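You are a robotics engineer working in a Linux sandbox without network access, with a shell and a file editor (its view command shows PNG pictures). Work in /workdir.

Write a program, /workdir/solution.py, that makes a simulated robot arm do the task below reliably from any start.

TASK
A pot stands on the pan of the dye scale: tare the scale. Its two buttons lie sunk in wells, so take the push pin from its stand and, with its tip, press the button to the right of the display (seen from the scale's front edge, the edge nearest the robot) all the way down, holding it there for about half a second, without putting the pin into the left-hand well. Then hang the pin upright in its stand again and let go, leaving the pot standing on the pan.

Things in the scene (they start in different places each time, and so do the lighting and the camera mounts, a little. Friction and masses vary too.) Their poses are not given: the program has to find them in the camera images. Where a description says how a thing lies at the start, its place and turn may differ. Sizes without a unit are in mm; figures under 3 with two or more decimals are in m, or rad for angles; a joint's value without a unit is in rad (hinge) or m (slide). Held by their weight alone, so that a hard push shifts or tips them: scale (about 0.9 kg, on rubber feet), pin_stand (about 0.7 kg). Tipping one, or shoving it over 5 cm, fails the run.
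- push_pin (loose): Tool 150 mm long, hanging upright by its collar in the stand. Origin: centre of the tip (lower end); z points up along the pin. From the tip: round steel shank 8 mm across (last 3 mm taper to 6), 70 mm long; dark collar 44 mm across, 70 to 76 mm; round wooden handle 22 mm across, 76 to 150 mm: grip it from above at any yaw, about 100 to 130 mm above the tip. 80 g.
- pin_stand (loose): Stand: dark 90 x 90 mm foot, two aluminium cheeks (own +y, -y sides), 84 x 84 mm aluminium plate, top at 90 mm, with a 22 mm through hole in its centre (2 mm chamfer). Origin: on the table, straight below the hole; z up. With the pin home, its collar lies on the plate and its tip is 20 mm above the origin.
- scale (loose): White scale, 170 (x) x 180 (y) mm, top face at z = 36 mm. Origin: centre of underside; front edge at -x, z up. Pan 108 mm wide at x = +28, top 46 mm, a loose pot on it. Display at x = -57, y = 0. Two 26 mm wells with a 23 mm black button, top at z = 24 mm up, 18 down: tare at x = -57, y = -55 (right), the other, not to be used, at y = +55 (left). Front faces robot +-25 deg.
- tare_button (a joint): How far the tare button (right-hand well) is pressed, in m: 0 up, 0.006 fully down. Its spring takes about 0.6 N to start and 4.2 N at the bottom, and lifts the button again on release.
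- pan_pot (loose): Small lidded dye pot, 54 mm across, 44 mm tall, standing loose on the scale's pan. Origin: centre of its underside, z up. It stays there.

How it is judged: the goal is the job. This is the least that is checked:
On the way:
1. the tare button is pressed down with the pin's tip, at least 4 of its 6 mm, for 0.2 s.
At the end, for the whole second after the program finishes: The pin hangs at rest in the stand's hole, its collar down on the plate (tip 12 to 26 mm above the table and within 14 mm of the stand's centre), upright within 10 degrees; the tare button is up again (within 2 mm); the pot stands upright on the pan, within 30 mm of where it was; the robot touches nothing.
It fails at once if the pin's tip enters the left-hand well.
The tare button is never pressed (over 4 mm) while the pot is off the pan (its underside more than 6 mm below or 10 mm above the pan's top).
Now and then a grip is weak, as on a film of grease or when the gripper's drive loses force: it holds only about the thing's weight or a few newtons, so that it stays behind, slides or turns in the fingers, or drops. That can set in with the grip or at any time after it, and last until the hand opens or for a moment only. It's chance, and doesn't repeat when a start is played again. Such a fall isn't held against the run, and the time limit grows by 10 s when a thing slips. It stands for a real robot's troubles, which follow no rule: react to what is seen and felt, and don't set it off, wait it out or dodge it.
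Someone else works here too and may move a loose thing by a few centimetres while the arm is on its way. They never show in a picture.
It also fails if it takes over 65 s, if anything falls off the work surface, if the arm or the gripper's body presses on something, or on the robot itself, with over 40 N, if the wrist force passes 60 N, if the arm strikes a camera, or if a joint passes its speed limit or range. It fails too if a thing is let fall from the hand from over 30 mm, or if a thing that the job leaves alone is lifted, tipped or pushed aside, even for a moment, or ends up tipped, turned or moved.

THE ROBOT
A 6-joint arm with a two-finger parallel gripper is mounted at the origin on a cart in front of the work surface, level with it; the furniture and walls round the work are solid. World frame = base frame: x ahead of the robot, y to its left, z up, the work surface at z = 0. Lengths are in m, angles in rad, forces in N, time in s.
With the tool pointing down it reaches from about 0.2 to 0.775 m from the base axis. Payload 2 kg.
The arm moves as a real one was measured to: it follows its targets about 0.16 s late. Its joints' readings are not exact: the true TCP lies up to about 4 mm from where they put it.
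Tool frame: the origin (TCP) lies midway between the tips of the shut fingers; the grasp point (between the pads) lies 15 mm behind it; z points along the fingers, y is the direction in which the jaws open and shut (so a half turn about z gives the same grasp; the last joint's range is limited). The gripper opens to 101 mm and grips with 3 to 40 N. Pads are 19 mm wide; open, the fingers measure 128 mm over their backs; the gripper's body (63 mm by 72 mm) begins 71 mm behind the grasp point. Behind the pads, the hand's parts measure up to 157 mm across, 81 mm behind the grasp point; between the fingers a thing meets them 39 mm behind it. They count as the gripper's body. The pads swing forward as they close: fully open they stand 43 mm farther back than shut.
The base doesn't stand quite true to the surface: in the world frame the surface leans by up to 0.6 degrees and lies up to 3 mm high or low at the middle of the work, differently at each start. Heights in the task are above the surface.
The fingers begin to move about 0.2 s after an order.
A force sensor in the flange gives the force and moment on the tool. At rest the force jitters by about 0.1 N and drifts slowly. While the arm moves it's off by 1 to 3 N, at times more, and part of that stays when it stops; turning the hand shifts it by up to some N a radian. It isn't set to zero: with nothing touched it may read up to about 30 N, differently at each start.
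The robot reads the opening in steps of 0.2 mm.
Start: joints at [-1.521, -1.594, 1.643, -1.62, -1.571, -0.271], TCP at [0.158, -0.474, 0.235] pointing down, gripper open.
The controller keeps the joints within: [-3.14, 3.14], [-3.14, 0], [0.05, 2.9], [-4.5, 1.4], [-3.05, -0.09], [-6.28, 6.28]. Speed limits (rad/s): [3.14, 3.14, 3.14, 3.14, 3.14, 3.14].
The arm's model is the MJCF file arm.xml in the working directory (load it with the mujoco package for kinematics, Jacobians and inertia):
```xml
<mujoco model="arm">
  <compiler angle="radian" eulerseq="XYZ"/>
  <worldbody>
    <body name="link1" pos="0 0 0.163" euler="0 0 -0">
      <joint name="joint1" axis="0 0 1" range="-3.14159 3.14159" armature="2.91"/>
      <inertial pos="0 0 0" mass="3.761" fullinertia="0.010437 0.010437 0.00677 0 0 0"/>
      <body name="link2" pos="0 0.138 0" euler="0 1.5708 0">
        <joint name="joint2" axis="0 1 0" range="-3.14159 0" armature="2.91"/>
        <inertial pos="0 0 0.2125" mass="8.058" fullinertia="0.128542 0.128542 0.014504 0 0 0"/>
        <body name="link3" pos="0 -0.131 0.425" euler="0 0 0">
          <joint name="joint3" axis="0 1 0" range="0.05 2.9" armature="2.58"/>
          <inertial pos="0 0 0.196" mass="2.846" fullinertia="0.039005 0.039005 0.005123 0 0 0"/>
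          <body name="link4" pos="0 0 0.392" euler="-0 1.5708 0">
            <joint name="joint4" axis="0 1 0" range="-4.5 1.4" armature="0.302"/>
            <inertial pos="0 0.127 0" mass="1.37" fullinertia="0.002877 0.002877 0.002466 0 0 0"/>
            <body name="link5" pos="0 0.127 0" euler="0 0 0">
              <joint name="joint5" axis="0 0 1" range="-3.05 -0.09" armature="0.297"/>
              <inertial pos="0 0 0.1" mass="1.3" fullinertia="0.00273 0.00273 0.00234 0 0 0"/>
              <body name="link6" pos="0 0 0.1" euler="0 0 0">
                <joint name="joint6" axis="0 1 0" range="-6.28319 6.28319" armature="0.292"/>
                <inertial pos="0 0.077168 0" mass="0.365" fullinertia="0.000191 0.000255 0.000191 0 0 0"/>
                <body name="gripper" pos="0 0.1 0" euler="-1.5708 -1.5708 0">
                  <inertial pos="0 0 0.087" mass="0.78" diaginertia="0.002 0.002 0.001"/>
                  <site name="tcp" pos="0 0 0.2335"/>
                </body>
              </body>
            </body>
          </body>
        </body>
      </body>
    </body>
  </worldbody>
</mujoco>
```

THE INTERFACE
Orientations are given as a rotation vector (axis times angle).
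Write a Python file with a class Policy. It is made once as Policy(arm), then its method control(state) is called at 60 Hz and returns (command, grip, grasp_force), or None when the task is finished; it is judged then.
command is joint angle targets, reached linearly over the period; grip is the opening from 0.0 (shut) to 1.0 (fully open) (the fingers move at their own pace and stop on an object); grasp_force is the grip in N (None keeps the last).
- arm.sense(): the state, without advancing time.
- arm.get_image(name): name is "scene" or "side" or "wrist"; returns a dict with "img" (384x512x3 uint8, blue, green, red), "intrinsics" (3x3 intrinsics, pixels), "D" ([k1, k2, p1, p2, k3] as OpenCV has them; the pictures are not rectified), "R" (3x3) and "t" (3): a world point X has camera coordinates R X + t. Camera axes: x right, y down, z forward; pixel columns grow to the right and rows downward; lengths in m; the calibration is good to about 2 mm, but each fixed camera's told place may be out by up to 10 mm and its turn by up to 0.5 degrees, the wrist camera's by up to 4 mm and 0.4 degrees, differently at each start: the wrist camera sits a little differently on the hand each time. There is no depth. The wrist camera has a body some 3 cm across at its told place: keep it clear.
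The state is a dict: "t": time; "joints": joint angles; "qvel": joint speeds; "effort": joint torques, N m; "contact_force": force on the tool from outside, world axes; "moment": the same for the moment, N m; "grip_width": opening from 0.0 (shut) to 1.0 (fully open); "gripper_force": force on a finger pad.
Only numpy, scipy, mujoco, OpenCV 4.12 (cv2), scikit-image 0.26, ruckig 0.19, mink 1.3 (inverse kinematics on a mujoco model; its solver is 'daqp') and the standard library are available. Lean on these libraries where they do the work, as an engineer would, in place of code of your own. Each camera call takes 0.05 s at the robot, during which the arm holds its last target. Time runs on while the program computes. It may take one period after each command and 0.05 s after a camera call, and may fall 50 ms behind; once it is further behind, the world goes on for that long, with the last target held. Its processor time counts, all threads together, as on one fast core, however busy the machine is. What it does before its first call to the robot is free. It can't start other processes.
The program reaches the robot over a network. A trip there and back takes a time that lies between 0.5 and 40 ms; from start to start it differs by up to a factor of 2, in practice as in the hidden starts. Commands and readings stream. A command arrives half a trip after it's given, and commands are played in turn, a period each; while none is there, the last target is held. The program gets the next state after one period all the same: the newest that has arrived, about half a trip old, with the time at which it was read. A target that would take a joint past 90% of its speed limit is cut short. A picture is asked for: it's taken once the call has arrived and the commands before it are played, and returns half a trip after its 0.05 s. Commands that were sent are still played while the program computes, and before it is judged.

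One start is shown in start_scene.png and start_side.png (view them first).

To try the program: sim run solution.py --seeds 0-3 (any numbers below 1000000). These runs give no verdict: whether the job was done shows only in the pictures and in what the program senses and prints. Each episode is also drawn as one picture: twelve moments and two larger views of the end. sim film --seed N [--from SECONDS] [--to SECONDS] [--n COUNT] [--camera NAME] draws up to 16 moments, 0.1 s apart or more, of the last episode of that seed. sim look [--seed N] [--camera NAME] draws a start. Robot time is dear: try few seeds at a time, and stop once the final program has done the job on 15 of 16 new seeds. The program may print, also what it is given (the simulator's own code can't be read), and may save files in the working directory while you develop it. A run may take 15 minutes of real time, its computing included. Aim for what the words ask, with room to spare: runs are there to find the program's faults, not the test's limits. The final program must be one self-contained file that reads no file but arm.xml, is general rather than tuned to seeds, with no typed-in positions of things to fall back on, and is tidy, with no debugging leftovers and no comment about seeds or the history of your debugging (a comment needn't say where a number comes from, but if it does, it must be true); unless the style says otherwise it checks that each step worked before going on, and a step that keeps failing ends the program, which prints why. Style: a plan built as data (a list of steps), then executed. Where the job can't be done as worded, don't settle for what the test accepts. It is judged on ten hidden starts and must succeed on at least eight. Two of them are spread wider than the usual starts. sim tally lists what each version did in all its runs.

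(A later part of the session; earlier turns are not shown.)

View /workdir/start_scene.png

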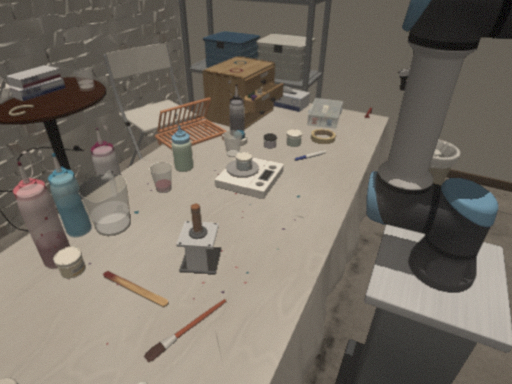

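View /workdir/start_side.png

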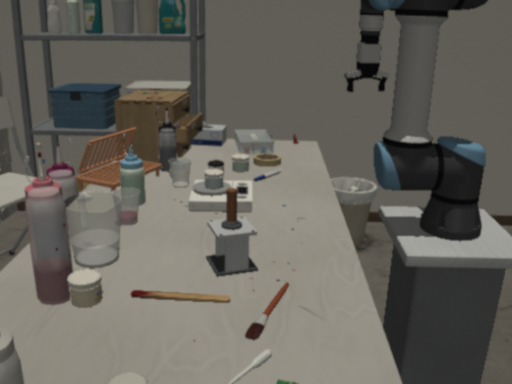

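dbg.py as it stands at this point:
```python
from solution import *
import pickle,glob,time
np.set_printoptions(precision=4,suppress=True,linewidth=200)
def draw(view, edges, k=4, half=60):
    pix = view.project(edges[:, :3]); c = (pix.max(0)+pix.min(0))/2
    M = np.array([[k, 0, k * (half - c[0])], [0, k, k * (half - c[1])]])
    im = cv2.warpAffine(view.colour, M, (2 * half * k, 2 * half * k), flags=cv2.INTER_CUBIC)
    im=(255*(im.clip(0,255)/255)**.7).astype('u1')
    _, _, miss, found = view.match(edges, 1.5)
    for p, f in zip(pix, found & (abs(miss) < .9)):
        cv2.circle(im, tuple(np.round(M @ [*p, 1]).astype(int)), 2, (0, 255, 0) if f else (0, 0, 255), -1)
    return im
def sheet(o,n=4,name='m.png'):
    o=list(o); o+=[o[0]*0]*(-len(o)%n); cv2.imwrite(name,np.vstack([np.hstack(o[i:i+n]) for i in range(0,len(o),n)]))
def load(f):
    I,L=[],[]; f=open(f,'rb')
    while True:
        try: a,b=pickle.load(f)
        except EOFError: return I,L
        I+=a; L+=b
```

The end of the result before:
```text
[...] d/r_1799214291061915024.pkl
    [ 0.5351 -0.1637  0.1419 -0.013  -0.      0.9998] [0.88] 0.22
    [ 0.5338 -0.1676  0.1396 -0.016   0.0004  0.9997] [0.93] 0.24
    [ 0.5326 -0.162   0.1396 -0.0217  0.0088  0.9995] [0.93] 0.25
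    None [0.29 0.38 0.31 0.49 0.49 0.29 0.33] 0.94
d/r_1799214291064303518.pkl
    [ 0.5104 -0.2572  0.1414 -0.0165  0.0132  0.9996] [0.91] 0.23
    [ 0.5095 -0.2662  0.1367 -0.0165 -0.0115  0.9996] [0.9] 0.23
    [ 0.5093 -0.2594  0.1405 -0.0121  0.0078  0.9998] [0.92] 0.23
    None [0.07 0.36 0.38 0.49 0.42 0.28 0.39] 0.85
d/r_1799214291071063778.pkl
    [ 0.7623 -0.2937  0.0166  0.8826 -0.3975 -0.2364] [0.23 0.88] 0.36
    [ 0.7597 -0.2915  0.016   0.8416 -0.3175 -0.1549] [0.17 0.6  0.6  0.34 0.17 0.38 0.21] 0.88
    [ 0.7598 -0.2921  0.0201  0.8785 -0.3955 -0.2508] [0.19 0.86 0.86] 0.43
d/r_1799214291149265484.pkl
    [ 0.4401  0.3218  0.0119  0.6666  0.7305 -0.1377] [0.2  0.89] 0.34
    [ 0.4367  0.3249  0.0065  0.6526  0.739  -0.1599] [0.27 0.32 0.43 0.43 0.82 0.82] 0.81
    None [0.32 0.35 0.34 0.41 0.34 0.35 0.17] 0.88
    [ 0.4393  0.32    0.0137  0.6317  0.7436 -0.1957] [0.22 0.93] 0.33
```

```bash
cd /workdir; sed -i "s/^W=.*/W=[('press_tare','line_up',.5,1.3),('press_tare','shift',0,.3),('press_tare','lean',0,.5)]/; s/integers(2)/integers(3)/" drop.py; cat solution.py tail.py > dev.py; cat dev.py drop.py > devdrop.py; sim run devdrop.py --seeds 18,20,22,23
```

```text
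seed 18: stopped at 24.57 s: the arm or the gripper's body pressed on something with over 40 N (gripper body on dip_timer_c0) (24.57 s, 1.88 s of it while the program computed)
  peaks (forces smoothed over 0.04 s; joint_speed as a share of its limit): {'wrist_N': 41.52, 'joint_speed': 0.66}
  printed:
    drop ('press_tare', 'shift', 0, 0.3) 14.282774729049029
    15.2 s, hang the pin up: the pin is not to be seen in the hand
    15.6 s, hang the pin up: the pin slipped out of the fingers
seed 20: ran (21.71 s, 2.7 s of it while the program computed)
  peaks (forces smoothed over 0.04 s; joint_speed as a share of its limit): {'wrist_N': 3.22, 'joint_speed': 0.38}
  printed:
    drop ('press_tare', 'line_up', 0.5, 1.3) 10.00346579106468
    10.7 s, press the tare button: the pin is not to be seen in the hand
    11.1 s, press the tare button: the pin slipped out of the fingers
    19.4 s, pick the fallen pin up: the fallen pin cannot be reached
    20.1 s, pick the fallen pin up: the fallen pin cannot be reached
    20.2 s, pick the fallen pin up: the fallen pin cannot be reached
    20.4 s, pick the fallen pin up: the fallen pin cannot be reached
    Giving up: could not pick the fallen pin up in 4 tries.
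    d/r_1799214554604780963.pkl survey@0.0 take_pin@1.9 press_tare@7.6 settle@10.7 find_pin@11.1 settle@19.4 end@20.4
    slide [117 117 117 117] turn [0. 0. 0. 0.]
    scale [ 0.5683 -0.2036  0.0047  0.0212] moved mm [0.5 2.2 3.2] stand [0.5398 0.0699 0.0046 0.493 ] moved mm [2.6 2.4 3.5] 
seed 22: ran (24.17 s, 0.52 s of it while the program computed)
  peaks (forces smoothed over 0.04 s; joint_speed as a share of its limit): {'wrist_N': 17.24, 'joint_speed': 0.38}
  printed:
    drop ('press_tare', 'lean', 0, 0.5) 11.92332842589736
    Done: the scale is tared and the pin hangs in its stand.
    d/r_1799214554811730651.pkl survey@0.0 take_pin@1.9 press_tare@7.8 hang_pin@14.8 confirm@21.5 end@22.8
    slide [116 117 117 118 114 114 114 113 113 113] turn [-0.   -0.    0.    0.01 -0.    0.    0.   -0.    0.   -0.  ]
    scale [ 0.5245 -0.0377 -0.0008  0.1301] moved mm [1.6 1.5 0.4] stand [0.4334 0.1384 0.0007 0.3451] moved mm [0.8 2.  0.5] 
seed 23: ran (41.76 s, 11.57 s of it while the program computed)
  peaks (forces smoothed over 0.04 s; joint_speed as a share of its limit): {'wrist_N': 3.72, 'joint_speed': 0.38}
  printed:
    drop ('press_tare', 'line_up', 0.5, 1.3) 10.449241003744964
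    11.4 s, press the tare button: the pin slipped out of the fingers
    24.1 s, find the lost pin: the pin is nowhere to be seen
    39.4 s, find the lost pin: the pin is nowhere to be seen
    Giving up: could not find the lost pin in 2 tries.
    d/r_1799214554768690687.pkl survey@0.0 take_pin@1.8 press_tare@7.6 find_pin@11.4 settle@24.1 find_pin@25.4 end@39.4
    slide [117 118 118 119] turn [-0.01  0.01  0.01  0.01]
    scale [ 0.5982  0.2344  0.0063 -0.3109] moved mm [2.  2.7 7. ] stand [ 0.5756 -0.0474  0.0121  2.8578] moved mm [1.8 2.3 5.9] 
seed 18 drawn, picture: /workdir/pics/film_27_18.png
seed 20 drawn, picture: /workdir/pics/film_27_20.png
seed 22 drawn, picture: /workdir/pics/film_27_22.png
seed 23 drawn, picture: /workdir/pics/film_27_23.png
4 run
```

```bash
cd /workdir; ls -t d | head -4; python - <<'E'
from dbg import *
o=[]
for f in sorted(glob.glob('d/r_17992145*')):
    I,L=load(f); F=[i for i in I if i['who']=='find_pin']; print(f,len(F))
    if F: o+=[i['img'] for i in (F*2)[:4]]
    for im in F[:4]: print(find_fallen_pin([View(im)],im['scale'],np.array([.5,0,0])))
sheet(o)
E
```

View /workdir/m.png

View /workdir/pics/film_27_18.png

```text
r_1799214554768690687.pkl
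r_1799214554811730651.pkl
r_1799214554604780963.pkl
r_1799214554532464615.pkl
d/r_1799214554532464615.pkl 3
[ 0.7109 -0.3166  0.0194 -0.4363 -0.8902 -0.1247]
[ 0.7088 -0.3145  0.017  -0.3446 -0.7441  0.5633]
[ 0.7095 -0.3161  0.019  -0.4357 -0.8894 -0.1238]
d/r_1799214554604780963.pkl 4
None
[ 0.7404 -0.331   0.0208  0.8628  0.33   -0.2512]
[ 0.7393 -0.327   0.0205  0.8907  0.4327 -0.1349]
[ 0.7398 -0.3282  0.0212  0.8365  0.4096 -0.1314]
d/r_1799214554768690687.pkl 14
None
None
[ 0.7847  0.0341  0.0129  0.0418  0.9216 -0.1165]
[ 0.7829  0.0301  0.0197  0.0509  0.9882 -0.1311]
d/r_1799214554811730651.pkl 0
```

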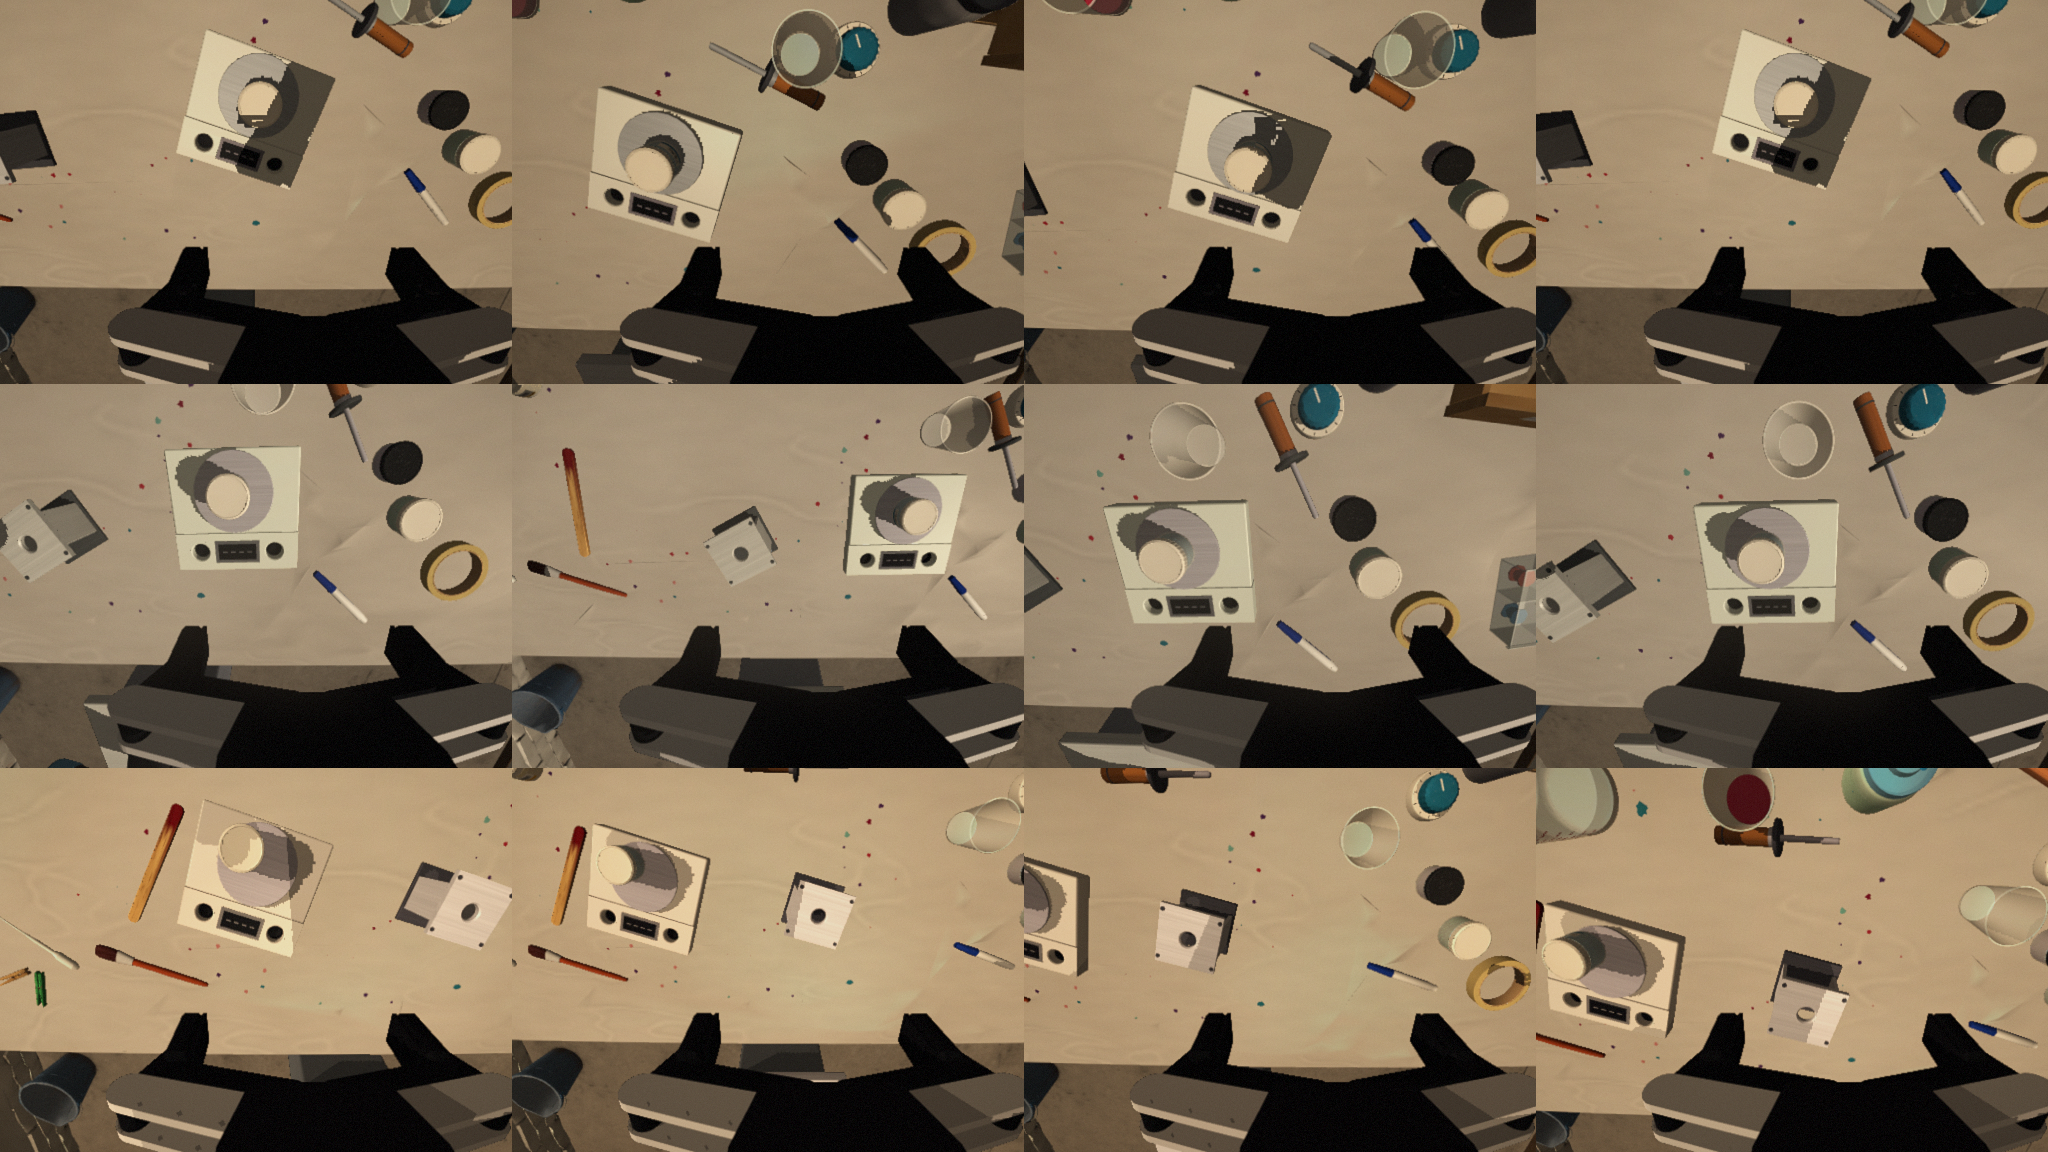

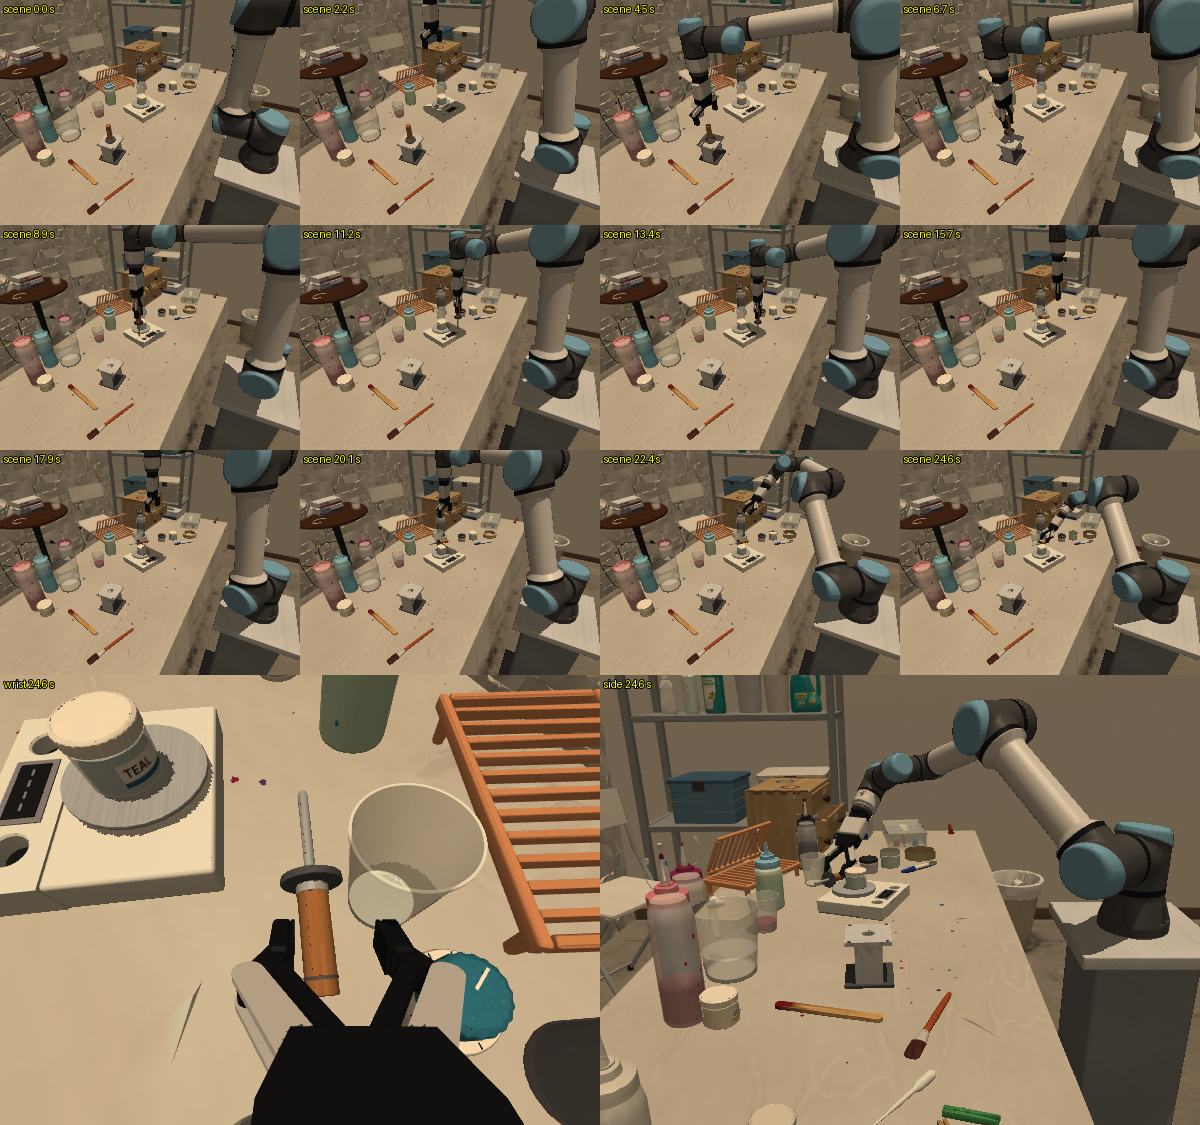

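```bash
cd /workdir; sim run dev.py --seeds 30-37 | grep -v "drawn\|peaks.*wrist_N': 1\|printed"; cat > slips.py <<'E'
from dbg import *
import sys
for f in sorted(glob.glob('d/r_*'))[int(sys.argv[1]):]:
    I,L=load(f); t0=None; out=[]; last=None
    for st,r,k in L:
        g=st['gripper_force']
        if r is None: break
        if t0 is None and g>15 and r[1]==0: t0=st['t']; last=g; out.append('|')
        elif t0 is not None:
            if r[1]>0: out.append('(open %.1f)'%(st['t']-t0)); t0=None
            elif abs(g-last)>3.5: out.append('%.2f:%.0f'%(st['t']-t0,g)); last=g
    print(f[-13:],' '.join(out))
E
python slips.py 0
```

```text
seed 30: ran (24.59 s, 0.54 s of it while the program computed)
    Done: the scale is tared and the pin hangs in its stand.
    d/r_1799214667309763086.pkl survey@0.0 take_pin@1.9 press_tare@7.8 hang_pin@14.8 confirm@21.8 end@23.2
    slide [117 118 117 117 117 117 118 118 118 116] turn [0.01 0.01 0.01 0.01 0.   0.01 0.01 0.01 0.02 0.  ]
    scale [ 0.4761  0.1406 -0.0017  0.0768] moved mm [1.2 0.4 0.9] stand [ 0.6961 -0.1211  0.0042  2.753 ] moved mm [2.1 0.6 0.4] 
seed 31: ran (24.96 s, 0.57 s of it while the program computed)
    Done: the scale is tared and the pin hangs in its stand.
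    d/r_1799214667227851794.pkl survey@0.0 take_pin@1.9 press_tare@7.7 hang_pin@14.9 confirm@22.1 end@23.6
    slide [117 118 118 118 118 118 119 118 119 117] turn [0.02 0.02 0.02 0.02 0.01 0.02 0.02 0.02 0.02 0.02]
    scale [ 0.6891 -0.1817  0.0046 -0.0177] moved mm [0.5 3.5 1.1] stand [0.625  0.1442 0.0072 2.8177] moved mm [0.4 2.3 2.6] 
seed 32: ran (23.74 s, 0.48 s of it while the program computed)
    Done: the scale is tared and the pin hangs in its stand.
    d/r_1799214667211436670.pkl survey@0.0 take_pin@1.9 press_tare@7.6 hang_pin@14.3 confirm@21.0 end@22.4
    slide [116 117 118 118 117 118 118 117 118 117] turn [0.   0.01 0.01 0.01 0.   0.01 0.01 0.01 0.01 0.  ]
    scale [ 0.6872 -0.1383  0.0069 -0.1453] moved mm [0.4 0.9 2.5] stand [0.6144 0.0489 0.0071 0.1683] moved mm [0.5 0.2 3.6] 
seed 33: ran (25.73 s, 0.53 s of it while the program computed)
    Done: the scale is tared and the pin hangs in its stand.
    d/r_1799214667246961033.pkl survey@0.0 take_pin@1.9 press_tare@7.8 hang_pin@15.4 confirm@23.0 end@24.4
    slide [117 117 117 118 117 117 118 118 117 116] turn [-0.01 -0.   -0.    0.01 -0.01 -0.    0.    0.   -0.   -0.02]
    scale [ 0.5408 -0.2413  0.0015 -0.1973] moved mm [0.4 0.6 0.6] stand [0.6557 0.1174 0.0011 0.0401] moved mm [1.1 0.9 0.6] 
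seed 34: ran (23.04 s, 0.47 s of it while the program computed)
    Done: the scale is tared and the pin hangs in its stand.
    d/r_1799214694902865283.pkl survey@0.0 take_pin@1.9 press_tare@7.6 hang_pin@14.0 confirm@20.4 end@21.7
    slide [118 117 118 118 118 119 118 118 118 117] turn [ 0.01 -0.    0.    0.   -0.    0.    0.    0.    0.   -0.  ]
    scale [0.5522 0.0724 0.0015 0.1208] moved mm [0.3 1.3 1.7] stand [ 0.589  -0.1056  0.0024  0.4062] moved mm [1.  1.4 1.2] 
seed 35: ran (25.11 s, 0.42 s of it while the program computed)
    Done: the scale is tared and the pin hangs in its stand.
    d/r_1799214696207559367.pkl survey@0.0 take_pin@1.9 press_tare@7.7 hang_pin@15.0 confirm@22.4 end@23.7
    slide [116 115 116 116 116 116 115 116 115 116] turn [-0.01 -0.01 -0.01 -0.01 -0.02 -0.02 -0.01 -0.01 -0.01 -0.02]
    scale [ 0.5919 -0.2571 -0.0012  0.3657] moved mm [3.  1.8 0.6] stand [0.4508 0.1345 0.0026 0.4166] moved mm [1.1 0.5 0.7] 
seed 36: ran (24.92 s, 0.48 s of it while the program computed)
    Done: the scale is tared and the pin hangs in its stand.
    d/r_1799214696800615151.pkl survey@0.0 take_pin@1.8 press_tare@7.8 hang_pin@15.1 confirm@22.2 end@23.5
    slide [117 118 118 118 118 118 118 118 118 118] turn [ 0.    0.    0.01  0.01 -0.    0.01  0.01  0.01  0.01  0.  ]
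    scale [ 0.5313  0.1386  0.0022 -0.0723] moved mm [0.9 0.3 2.9] stand [ 0.6079 -0.2453  0.004   0.3784] moved mm [2.3 0.5 1.1] 
seed 37: ran (27.87 s, 0.46 s of it while the program computed)
    Done: the scale is tared and the pin hangs in its stand.
    d/r_1799214699641221984.pkl survey@0.0 take_pin@1.9 press_tare@7.9 hang_pin@16.5 confirm@25.1 end@26.5
    slide [117 118 118 118 117 118 119 118 118 117] turn [0.01 0.01 0.01 0.01 0.   0.01 0.01 0.01 0.01 0.  ]
    scale [ 0.4133 -0.2047  0.0002  0.1614] moved mm [2.5 1.3 1.3] stand [ 0.5469  0.2929 -0.0018  2.7086] moved mm [1.3 2.4 1.5] 
8 run
530478641.pkl | 1.08:18 7.75:24
618482352.pkl | (open 14.8)
664995821.pkl | 0.98:10 1.05:31 (open 13.6)
684522510.pkl | 0.22:11 0.23:7 0.52:3 (open 1.3) | 7.57:23 (open 15.3)
876132780.pkl | 3.02:0 (open 3.5) | 0.02:24 0.93:17 0.95:8 0.97:41 (open 9.1) | (open 14.3)
956898241.pkl | 8.23:23 10.47:8 10.49:0 (open 10.9)
038983663.pkl 
415464905.pkl | 2.58:8 2.59:0 (open 3.0) | (open 9.4) | 7.64:23 (open 15.5)
538181777.pkl | 8.85:23 11.24:8 11.26:0 (open 11.6) | (open 12.4)
695460692.pkl | 6.33:8 6.35:0 6.63:12 6.65:37 (open 15.5)
735709232.pkl | 4.84:8 4.86:0 5.11:10 5.13:34 5.36:37 (open 19.3)
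061915024.pkl | 8.40:0 (open 9.1)
064303518.pkl | 8.03:0 (open 8.7)
071063778.pkl | 4.28:8 4.30:0 (open 5.0)
149265484.pkl | 0.22:11 0.23:7 0.38:3 (open 2.9) | 0.20:16 0.22:10 0.25:6 0.48:38 0.50:43 (open 3.1) | 7.48:23 8.27:8 8.28:0 (open 9.2)
532464615.pkl | 8.57:0 (open 9.6)
604780963.pkl | 4.53:0 (open 5.4)
768690687.pkl | 4.99:0 (open 5.6)
811730651.pkl | 6.17:8 6.18:0 6.82:12 6.83:37 (open 14.8)
211436670.pkl | (open 14.6)
227851794.pkl | 7.59:23 (open 15.6)
246961033.pkl | (open 16.5)
309763086.pkl | (open 15.2)
902865283.pkl | 6.85:23 (open 14.0)
207559367.pkl | 7.77:23 (open 15.9)
800615151.pkl | (open 15.5)
641221984.pkl | 9.05:23 (open 18.4)
```

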